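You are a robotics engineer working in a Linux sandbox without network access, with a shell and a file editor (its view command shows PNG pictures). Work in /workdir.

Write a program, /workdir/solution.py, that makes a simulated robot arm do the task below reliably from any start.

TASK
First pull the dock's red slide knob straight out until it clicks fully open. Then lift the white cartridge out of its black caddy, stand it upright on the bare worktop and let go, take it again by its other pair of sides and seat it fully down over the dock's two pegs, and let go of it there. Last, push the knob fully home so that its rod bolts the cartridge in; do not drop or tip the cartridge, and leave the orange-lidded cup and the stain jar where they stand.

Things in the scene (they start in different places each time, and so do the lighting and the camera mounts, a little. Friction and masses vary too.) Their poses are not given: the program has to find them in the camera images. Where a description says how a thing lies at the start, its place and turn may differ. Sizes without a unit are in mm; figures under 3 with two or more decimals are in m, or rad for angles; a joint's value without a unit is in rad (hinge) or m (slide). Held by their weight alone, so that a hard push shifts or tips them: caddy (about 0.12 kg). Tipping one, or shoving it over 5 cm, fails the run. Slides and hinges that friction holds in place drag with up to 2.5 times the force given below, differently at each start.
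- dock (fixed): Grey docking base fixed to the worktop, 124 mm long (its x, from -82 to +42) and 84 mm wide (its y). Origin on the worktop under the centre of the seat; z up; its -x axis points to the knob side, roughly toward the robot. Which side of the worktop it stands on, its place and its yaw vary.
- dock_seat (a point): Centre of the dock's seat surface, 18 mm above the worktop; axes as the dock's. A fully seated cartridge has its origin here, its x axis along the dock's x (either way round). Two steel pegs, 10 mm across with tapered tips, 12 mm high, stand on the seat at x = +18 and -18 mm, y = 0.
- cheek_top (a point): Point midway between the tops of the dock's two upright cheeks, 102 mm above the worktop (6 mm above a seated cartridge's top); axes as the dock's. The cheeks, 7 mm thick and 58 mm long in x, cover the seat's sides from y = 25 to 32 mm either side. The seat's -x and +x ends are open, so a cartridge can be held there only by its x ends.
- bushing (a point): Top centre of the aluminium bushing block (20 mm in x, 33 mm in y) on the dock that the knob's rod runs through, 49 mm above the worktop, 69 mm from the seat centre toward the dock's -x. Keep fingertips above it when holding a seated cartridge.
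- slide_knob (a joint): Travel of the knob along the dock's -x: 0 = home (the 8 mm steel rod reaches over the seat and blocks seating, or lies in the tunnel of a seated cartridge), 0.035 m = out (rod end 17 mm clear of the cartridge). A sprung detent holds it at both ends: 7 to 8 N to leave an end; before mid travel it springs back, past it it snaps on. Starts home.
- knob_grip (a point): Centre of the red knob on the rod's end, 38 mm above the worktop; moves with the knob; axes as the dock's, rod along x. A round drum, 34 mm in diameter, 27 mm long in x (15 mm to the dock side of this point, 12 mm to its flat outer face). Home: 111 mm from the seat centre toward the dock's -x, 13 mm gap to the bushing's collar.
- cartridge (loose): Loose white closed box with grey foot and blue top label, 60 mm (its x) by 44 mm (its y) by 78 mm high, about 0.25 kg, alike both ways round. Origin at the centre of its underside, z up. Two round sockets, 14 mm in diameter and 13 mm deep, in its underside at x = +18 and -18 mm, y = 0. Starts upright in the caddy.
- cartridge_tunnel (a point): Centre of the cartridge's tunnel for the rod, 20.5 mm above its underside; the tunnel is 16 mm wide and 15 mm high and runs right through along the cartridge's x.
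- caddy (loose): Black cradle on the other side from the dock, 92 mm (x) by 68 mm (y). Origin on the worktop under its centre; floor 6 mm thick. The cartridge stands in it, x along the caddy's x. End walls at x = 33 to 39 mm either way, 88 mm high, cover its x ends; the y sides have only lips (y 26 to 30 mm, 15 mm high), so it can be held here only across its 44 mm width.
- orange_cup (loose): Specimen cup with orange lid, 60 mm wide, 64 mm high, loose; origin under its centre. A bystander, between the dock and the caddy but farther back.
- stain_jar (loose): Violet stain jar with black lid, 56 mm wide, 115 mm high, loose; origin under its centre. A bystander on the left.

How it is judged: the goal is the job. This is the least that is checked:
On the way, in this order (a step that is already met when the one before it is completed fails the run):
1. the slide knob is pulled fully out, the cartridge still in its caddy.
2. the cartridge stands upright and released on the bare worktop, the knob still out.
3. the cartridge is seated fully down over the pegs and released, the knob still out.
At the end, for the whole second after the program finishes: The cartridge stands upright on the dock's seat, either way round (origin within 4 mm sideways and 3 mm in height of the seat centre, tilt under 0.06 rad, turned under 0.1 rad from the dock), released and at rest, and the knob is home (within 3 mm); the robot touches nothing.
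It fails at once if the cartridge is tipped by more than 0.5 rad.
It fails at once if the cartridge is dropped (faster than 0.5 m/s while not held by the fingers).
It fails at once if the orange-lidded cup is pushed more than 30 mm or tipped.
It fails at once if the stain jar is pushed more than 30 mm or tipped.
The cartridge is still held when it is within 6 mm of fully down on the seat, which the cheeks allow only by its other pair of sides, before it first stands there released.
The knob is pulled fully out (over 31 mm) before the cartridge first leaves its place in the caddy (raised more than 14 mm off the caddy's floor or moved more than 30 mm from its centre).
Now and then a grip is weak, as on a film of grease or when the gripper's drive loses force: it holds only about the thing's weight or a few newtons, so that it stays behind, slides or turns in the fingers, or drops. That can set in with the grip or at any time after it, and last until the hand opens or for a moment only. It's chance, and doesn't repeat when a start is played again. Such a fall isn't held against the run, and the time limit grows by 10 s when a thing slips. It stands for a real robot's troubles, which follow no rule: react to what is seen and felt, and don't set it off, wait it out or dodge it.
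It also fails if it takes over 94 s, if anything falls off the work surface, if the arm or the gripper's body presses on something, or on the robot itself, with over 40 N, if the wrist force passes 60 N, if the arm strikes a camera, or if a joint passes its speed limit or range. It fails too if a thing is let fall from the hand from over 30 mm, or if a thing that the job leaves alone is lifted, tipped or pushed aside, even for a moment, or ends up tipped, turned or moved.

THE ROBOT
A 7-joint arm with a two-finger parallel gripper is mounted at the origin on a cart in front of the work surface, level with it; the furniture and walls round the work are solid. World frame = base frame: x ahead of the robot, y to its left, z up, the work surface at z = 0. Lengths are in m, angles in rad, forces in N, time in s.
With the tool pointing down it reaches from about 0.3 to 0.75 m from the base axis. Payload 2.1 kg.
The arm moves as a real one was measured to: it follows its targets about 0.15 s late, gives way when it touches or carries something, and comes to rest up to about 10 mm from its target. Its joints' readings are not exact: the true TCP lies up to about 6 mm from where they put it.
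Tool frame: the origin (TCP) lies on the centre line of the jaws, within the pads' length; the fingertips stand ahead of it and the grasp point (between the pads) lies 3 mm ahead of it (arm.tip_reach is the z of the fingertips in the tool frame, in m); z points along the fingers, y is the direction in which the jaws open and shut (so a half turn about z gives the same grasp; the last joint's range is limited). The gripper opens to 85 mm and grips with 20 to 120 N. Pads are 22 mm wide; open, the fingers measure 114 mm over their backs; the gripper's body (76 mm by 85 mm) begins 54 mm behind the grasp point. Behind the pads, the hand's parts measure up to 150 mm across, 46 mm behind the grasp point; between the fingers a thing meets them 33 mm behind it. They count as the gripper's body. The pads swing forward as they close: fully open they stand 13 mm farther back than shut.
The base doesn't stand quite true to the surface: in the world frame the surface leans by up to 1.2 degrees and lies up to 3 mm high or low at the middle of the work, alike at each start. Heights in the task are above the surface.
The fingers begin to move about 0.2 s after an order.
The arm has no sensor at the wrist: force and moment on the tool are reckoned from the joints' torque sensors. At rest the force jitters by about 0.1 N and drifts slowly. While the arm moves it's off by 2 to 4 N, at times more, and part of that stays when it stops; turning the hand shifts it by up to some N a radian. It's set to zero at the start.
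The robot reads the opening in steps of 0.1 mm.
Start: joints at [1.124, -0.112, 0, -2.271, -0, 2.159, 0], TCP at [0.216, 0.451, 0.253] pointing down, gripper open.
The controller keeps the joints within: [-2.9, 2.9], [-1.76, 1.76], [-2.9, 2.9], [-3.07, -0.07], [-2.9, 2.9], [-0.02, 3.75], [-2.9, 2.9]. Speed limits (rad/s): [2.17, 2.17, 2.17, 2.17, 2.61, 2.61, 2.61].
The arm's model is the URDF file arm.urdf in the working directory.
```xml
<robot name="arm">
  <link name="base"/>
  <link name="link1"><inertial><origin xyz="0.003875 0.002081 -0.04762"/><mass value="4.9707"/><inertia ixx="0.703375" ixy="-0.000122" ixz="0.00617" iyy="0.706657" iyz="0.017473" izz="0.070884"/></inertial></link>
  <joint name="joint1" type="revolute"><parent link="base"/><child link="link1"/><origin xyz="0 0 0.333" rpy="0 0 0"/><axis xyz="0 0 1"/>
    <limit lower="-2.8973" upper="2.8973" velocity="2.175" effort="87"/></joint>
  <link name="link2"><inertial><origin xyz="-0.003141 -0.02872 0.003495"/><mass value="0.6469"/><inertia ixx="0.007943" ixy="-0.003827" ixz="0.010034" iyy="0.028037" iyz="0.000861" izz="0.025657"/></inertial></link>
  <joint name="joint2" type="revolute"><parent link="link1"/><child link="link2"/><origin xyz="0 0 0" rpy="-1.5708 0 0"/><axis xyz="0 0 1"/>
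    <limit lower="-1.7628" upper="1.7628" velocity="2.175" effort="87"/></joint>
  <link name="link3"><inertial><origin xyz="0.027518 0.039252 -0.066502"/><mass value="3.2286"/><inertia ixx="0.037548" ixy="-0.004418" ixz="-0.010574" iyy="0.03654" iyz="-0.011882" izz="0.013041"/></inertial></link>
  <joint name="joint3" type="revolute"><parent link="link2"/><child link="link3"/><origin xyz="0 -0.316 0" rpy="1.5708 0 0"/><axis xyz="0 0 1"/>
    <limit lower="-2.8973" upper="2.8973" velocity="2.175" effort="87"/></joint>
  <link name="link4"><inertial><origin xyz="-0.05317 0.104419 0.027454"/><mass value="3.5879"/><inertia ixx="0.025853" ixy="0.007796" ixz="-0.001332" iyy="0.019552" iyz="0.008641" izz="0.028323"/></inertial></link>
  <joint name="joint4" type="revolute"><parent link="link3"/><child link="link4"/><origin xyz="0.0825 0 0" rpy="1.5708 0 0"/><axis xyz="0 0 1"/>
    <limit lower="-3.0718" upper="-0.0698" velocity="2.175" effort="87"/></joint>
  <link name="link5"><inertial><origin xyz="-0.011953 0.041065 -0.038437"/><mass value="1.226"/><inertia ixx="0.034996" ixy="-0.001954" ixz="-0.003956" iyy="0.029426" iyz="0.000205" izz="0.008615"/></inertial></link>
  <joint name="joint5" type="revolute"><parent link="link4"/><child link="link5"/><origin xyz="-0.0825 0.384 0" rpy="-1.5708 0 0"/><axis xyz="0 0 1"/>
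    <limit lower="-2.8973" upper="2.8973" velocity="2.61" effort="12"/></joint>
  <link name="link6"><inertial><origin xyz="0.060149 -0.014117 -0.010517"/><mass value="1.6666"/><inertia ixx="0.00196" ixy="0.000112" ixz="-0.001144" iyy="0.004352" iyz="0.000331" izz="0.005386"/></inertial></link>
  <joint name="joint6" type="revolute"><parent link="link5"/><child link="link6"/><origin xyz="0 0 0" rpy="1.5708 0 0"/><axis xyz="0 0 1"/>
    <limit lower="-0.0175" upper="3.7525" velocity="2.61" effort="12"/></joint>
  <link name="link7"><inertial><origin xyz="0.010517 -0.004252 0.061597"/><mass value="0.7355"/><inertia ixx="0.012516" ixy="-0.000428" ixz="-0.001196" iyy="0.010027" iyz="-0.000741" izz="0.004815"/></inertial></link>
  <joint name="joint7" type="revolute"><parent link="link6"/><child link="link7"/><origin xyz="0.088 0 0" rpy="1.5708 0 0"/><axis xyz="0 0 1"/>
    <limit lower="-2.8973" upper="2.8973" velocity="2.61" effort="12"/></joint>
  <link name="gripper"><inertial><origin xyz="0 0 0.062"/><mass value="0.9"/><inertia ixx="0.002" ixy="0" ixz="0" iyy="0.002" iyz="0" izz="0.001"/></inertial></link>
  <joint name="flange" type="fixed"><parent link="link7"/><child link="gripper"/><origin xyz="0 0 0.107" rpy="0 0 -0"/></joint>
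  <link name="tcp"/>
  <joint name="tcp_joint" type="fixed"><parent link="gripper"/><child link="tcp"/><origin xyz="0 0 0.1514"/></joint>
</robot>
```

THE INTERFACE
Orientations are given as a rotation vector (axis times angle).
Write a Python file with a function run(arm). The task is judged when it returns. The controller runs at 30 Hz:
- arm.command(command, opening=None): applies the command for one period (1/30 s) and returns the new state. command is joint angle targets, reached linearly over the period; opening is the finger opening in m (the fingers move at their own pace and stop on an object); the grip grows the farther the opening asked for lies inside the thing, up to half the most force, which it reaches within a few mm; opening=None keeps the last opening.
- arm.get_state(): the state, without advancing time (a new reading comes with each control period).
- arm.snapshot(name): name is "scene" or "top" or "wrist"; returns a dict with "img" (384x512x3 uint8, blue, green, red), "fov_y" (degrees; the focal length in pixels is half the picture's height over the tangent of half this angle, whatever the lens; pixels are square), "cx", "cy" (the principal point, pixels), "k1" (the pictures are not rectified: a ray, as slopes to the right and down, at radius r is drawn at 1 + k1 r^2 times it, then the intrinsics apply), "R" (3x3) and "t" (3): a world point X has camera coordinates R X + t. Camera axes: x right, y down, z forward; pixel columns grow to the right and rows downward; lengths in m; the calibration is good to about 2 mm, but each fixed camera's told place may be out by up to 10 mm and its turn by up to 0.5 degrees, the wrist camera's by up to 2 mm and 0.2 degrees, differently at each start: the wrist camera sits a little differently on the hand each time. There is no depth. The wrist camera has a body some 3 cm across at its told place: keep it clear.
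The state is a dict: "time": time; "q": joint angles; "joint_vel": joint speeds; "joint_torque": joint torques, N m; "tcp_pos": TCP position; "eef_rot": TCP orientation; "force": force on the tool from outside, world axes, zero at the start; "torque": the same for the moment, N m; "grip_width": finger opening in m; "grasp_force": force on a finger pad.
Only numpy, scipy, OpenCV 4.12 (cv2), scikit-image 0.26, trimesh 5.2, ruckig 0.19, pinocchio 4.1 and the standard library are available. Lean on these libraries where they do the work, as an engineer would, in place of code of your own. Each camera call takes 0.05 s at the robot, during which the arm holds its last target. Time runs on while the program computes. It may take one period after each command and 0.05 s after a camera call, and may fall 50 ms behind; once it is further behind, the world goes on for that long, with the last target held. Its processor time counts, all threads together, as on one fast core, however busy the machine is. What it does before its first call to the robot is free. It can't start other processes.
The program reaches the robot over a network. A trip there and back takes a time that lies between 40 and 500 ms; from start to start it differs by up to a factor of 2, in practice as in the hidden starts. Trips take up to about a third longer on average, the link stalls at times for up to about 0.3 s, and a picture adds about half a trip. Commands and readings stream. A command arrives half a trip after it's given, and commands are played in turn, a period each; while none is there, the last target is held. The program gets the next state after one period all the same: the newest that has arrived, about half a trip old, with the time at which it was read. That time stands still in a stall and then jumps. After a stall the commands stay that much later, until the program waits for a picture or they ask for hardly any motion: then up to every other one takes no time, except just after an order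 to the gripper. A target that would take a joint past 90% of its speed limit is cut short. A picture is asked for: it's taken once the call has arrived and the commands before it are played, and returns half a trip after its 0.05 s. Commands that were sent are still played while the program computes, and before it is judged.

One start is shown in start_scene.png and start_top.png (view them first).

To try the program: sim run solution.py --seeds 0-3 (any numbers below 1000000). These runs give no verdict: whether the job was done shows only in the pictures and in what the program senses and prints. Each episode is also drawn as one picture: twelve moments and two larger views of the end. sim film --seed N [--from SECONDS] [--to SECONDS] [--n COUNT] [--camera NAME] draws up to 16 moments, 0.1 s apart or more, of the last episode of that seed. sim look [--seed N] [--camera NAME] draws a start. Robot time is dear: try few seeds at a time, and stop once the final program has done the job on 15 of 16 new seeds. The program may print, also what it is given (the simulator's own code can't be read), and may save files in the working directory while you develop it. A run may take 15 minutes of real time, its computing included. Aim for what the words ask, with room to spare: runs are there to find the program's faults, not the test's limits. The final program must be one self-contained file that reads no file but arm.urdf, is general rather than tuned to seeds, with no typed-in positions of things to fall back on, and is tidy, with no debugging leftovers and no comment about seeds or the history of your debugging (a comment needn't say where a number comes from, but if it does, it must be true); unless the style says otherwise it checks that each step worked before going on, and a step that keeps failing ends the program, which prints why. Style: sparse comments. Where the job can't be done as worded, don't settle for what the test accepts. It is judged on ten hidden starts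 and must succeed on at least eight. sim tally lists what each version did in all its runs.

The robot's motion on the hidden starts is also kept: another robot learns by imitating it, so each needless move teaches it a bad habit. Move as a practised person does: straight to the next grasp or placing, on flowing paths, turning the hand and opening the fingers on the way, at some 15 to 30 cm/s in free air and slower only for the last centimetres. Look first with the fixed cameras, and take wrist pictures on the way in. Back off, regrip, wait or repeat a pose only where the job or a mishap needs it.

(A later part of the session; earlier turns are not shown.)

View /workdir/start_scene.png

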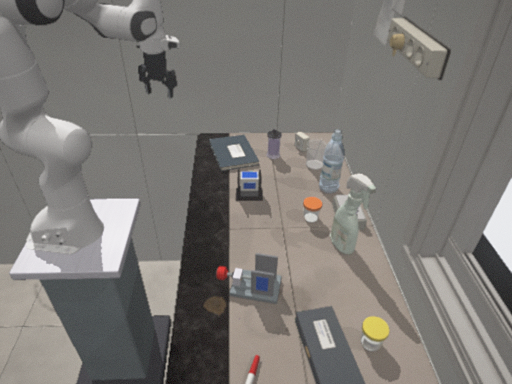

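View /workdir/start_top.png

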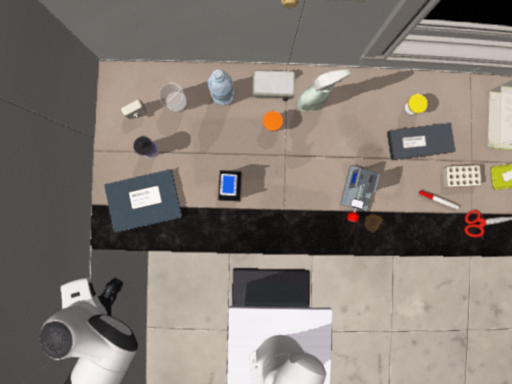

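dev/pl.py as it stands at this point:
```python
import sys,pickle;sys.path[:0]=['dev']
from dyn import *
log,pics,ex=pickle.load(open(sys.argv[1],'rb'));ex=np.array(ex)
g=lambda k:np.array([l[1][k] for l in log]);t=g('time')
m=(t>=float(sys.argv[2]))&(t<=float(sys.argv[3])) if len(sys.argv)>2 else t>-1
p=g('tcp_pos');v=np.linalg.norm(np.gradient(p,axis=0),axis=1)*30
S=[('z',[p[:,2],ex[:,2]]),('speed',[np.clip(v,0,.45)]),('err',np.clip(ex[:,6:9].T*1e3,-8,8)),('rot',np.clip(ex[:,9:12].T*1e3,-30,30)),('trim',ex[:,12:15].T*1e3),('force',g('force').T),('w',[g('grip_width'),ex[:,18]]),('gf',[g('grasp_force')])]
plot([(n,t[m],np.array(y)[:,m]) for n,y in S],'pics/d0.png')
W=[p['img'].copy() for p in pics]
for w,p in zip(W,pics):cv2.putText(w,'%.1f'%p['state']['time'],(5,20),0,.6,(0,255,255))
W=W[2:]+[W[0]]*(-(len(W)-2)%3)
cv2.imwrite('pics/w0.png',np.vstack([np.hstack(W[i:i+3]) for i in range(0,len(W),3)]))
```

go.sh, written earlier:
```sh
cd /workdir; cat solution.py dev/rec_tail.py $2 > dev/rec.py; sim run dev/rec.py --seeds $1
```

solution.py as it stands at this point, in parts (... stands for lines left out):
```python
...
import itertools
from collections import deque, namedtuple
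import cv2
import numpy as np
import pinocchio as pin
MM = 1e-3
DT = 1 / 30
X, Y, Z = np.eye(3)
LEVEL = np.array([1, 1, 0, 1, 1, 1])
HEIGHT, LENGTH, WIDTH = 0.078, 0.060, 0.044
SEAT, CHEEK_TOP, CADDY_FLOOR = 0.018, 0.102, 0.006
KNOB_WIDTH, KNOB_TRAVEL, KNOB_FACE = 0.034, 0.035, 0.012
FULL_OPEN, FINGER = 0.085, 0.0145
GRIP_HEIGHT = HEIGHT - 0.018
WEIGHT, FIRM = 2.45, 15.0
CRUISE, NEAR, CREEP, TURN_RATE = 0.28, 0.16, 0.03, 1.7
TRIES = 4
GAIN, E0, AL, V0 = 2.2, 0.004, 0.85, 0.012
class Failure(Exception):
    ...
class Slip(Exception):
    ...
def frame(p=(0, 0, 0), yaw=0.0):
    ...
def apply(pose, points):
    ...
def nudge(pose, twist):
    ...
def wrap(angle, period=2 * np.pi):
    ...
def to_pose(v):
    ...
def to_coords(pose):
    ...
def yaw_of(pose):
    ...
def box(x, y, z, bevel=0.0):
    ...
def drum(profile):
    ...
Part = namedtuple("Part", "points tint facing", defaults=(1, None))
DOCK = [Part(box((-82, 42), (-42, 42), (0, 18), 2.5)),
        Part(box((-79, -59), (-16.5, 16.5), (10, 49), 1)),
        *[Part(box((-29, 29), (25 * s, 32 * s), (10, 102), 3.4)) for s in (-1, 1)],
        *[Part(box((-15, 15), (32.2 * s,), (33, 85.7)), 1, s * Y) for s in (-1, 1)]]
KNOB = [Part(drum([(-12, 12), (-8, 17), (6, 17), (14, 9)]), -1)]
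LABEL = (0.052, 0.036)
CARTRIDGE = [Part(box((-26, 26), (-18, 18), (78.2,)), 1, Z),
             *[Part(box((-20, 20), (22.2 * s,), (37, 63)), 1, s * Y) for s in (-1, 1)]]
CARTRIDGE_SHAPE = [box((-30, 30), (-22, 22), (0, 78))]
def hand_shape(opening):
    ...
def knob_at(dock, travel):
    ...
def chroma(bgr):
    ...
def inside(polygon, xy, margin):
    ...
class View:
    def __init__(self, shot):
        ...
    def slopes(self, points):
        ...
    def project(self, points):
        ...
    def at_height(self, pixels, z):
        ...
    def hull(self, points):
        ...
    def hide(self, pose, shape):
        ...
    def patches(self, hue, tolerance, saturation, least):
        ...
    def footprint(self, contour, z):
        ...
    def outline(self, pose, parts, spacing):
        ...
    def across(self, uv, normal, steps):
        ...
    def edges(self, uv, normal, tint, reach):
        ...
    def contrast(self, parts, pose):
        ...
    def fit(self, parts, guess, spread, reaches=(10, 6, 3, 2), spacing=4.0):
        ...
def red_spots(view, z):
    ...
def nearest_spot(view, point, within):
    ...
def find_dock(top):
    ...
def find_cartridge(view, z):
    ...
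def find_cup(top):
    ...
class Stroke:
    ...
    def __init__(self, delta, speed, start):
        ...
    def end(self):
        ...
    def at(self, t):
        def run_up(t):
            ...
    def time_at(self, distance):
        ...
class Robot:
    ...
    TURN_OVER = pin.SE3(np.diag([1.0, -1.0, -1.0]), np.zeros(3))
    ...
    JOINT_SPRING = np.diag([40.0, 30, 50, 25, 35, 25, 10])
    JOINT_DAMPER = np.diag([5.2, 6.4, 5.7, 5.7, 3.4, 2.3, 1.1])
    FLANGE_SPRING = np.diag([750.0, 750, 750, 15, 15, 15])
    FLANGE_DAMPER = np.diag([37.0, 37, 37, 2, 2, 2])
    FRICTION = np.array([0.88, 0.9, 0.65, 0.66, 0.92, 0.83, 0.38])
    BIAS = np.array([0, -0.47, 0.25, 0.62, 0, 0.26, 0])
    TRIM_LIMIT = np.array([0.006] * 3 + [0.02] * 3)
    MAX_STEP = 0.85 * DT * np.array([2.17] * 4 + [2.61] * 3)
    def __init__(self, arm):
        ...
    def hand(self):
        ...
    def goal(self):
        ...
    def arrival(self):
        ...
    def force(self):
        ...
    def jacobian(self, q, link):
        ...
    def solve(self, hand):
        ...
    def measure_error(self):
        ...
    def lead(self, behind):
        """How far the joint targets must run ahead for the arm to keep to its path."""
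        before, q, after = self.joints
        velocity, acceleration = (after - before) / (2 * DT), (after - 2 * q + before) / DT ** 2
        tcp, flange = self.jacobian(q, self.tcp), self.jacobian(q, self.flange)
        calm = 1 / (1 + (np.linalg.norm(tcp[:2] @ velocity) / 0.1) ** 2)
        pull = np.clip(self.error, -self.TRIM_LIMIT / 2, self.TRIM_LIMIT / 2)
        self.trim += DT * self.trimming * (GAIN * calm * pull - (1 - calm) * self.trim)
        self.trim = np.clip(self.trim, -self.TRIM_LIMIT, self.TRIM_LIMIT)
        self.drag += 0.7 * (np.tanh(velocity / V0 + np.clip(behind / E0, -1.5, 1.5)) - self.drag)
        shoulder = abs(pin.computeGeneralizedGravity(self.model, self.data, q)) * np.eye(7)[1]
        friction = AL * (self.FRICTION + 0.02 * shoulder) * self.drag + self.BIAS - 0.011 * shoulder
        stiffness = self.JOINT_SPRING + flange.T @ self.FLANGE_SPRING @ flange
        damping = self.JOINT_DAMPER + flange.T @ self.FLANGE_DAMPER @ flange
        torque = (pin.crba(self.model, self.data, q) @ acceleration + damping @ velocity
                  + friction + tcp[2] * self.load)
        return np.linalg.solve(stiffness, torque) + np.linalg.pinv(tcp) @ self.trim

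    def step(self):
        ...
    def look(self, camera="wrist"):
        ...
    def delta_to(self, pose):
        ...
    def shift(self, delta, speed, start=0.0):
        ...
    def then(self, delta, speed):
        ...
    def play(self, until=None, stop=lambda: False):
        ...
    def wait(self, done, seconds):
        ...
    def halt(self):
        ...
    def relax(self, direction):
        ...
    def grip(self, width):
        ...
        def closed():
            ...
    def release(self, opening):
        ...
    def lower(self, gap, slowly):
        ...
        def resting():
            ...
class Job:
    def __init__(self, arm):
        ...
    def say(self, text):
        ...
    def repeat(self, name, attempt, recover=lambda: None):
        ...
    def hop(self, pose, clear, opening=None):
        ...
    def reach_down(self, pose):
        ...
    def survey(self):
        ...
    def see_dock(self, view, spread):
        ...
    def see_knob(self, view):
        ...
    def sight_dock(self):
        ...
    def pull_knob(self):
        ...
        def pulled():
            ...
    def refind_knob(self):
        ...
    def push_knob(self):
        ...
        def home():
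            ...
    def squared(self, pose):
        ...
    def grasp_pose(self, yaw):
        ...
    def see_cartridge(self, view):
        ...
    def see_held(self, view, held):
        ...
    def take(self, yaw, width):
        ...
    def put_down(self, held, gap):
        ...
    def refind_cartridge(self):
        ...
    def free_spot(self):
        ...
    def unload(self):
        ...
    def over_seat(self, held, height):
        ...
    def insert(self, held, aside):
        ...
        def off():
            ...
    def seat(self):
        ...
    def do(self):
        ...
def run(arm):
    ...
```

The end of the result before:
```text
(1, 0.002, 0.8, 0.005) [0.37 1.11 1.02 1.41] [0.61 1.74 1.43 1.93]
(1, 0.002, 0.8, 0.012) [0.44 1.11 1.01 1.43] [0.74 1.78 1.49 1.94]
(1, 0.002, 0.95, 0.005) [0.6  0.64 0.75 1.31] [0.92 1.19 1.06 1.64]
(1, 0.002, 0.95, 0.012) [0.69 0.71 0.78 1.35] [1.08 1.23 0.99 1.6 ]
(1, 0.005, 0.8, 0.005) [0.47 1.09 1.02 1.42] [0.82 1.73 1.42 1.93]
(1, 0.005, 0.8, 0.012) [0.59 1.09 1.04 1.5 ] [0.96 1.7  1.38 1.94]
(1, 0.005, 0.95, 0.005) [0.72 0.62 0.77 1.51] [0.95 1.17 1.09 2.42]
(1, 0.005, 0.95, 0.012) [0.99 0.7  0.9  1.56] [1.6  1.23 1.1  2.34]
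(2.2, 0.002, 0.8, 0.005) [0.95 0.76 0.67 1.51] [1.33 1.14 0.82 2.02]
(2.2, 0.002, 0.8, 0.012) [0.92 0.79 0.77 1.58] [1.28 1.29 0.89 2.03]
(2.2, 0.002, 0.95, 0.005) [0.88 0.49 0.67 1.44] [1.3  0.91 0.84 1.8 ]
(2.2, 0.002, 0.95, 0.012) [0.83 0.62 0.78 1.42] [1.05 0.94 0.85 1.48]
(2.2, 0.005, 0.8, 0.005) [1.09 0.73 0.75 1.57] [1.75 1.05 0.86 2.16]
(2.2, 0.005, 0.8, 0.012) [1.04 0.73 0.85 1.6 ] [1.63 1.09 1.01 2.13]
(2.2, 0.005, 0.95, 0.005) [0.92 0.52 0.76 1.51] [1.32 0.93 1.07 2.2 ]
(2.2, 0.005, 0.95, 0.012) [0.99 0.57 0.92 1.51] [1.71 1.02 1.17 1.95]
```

```bash
cd /workdir; sed -i '/^GAIN, E0, AL/d; s/GAIN \* calm/1.8 * calm/; s/velocity \/ V0/velocity \/ 0.006/; s/behind \/ E0/behind \/ 0.003/; s/friction = AL \*/friction = 0.9 */' solution.py; bash dev/go.sh 0-1; python dev/pl.py $(ls -t data/r_*|head -1)
```

View /workdir/pics/d0.png

View /workdir/pics/w0.png

```text
seed 0: ran (24.55 s, 0.2 s of it while the program computed)
  peaks (forces smoothed over 0.04 s; joint_speed as a share of its limit): {'wrist_N': 12.66, 'joint_speed': 0.67}
  printed:
      2.4 s  dock [585.8, 85.1, 6.8, -20.2, -4.8, -314.5] 0.95
      5.2 s  knob at 37.3 mm 0.67
      7.6 s  cart [595.1, -249.3, 14.4, -20.3, -4.8, 221.5] 1.00
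      9.6 s  held [-1.4, 0.1, -58.9, -1.1, 16.6, -2.6] 0.70
     11.6 s  set down at -0.9
     13.7 s  cart [567.5, -134.5, 8.0, -20.2, -4.8, 221.9] 1.00
     16.3 s  held [0.4, 0.2, -59.3, -1.4, -0.9, 1572.1] 0.93
     16.3 s  dock [582.0, 80.2, 6.4, -21.2, -5.0, -316.3] 0.93
     16.9 s  entering [-0.6 -1.2 13.1]
     18.6 s  rests [ -1.2   2.4 -91.3]
     18.8 s  held [0.7, 0.0, -59.3, -3.4, -3.2, 1572.2] 0.58
     18.8 s  dock [581.7, 83.1, 6.3, -22.5, -4.6, -314.2] 0.94
     18.8 s  at [ 0.4 -0.7 -0.3]
     21.9 s  pushed [-140.1   -0.7   51.2]
     23.1 s  dock [584.3, 87.3, 7.3, -21.8, -4.8, -314.0] 0.60
     23.1 s  knob at 0.3 mm 0.75
     23.1 s  done
    data/r_20075019.pkl
seed 1: ran (26.8 s, 0.26 s of it while the program computed)
  peaks (forces smoothed over 0.04 s; joint_speed as a share of its limit): {'wrist_N': 15.94, 'joint_speed': 0.66}
  printed:
      3.7 s  dock [595.6, -259.7, 8.6, -20.7, 0.9, 336.0] 0.91
      6.7 s  knob at 33.6 mm 0.68
      9.4 s  cart [609.9, 177.6, 10.1, -20.7, 0.9, -58.9] 1.00
     11.5 s  held [-1.0, -1.7, -60.2, 0.7, 1.7, -2.0] 0.75
     13.5 s  set down at 1.6
     15.5 s  cart [603.3, 58.0, 5.6, -20.7, 0.9, -55.1] 1.00
     18.6 s  held [0.0, -1.4, -58.8, 1.9, 5.4, -1567.7] 0.92
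     18.6 s  dock [594.1, -260.0, 9.1, -21.4, 0.6, 338.1] 0.89
     19.2 s  entering [-0.5  1.  10.9]
     21.1 s  rests [  1.2   1.9 -89.8]
     21.2 s  held [0.8, -1.7, -59.0, -1.9, -2.4, -1569.7] 0.58
     21.2 s  dock [594.8, -257.5, 9.8, -20.3, 1.8, 337.1] 0.79
     21.2 s  at [0.1 0.5 0.2]
     24.3 s  pushed [-142.5    0.    50.8]
     25.4 s  dock [594.5, -253.6, 7.9, -21.3, 0.6, 339.7] 0.80
     25.4 s  knob at 0.2 mm 0.79
     25.4 s  done
    data/r_20079085.pkl
seed 0 drawn, picture: /workdir/pics/film_11_0.png
seed 1 drawn, picture: /workdir/pics/film_11_1.png
2 run
```

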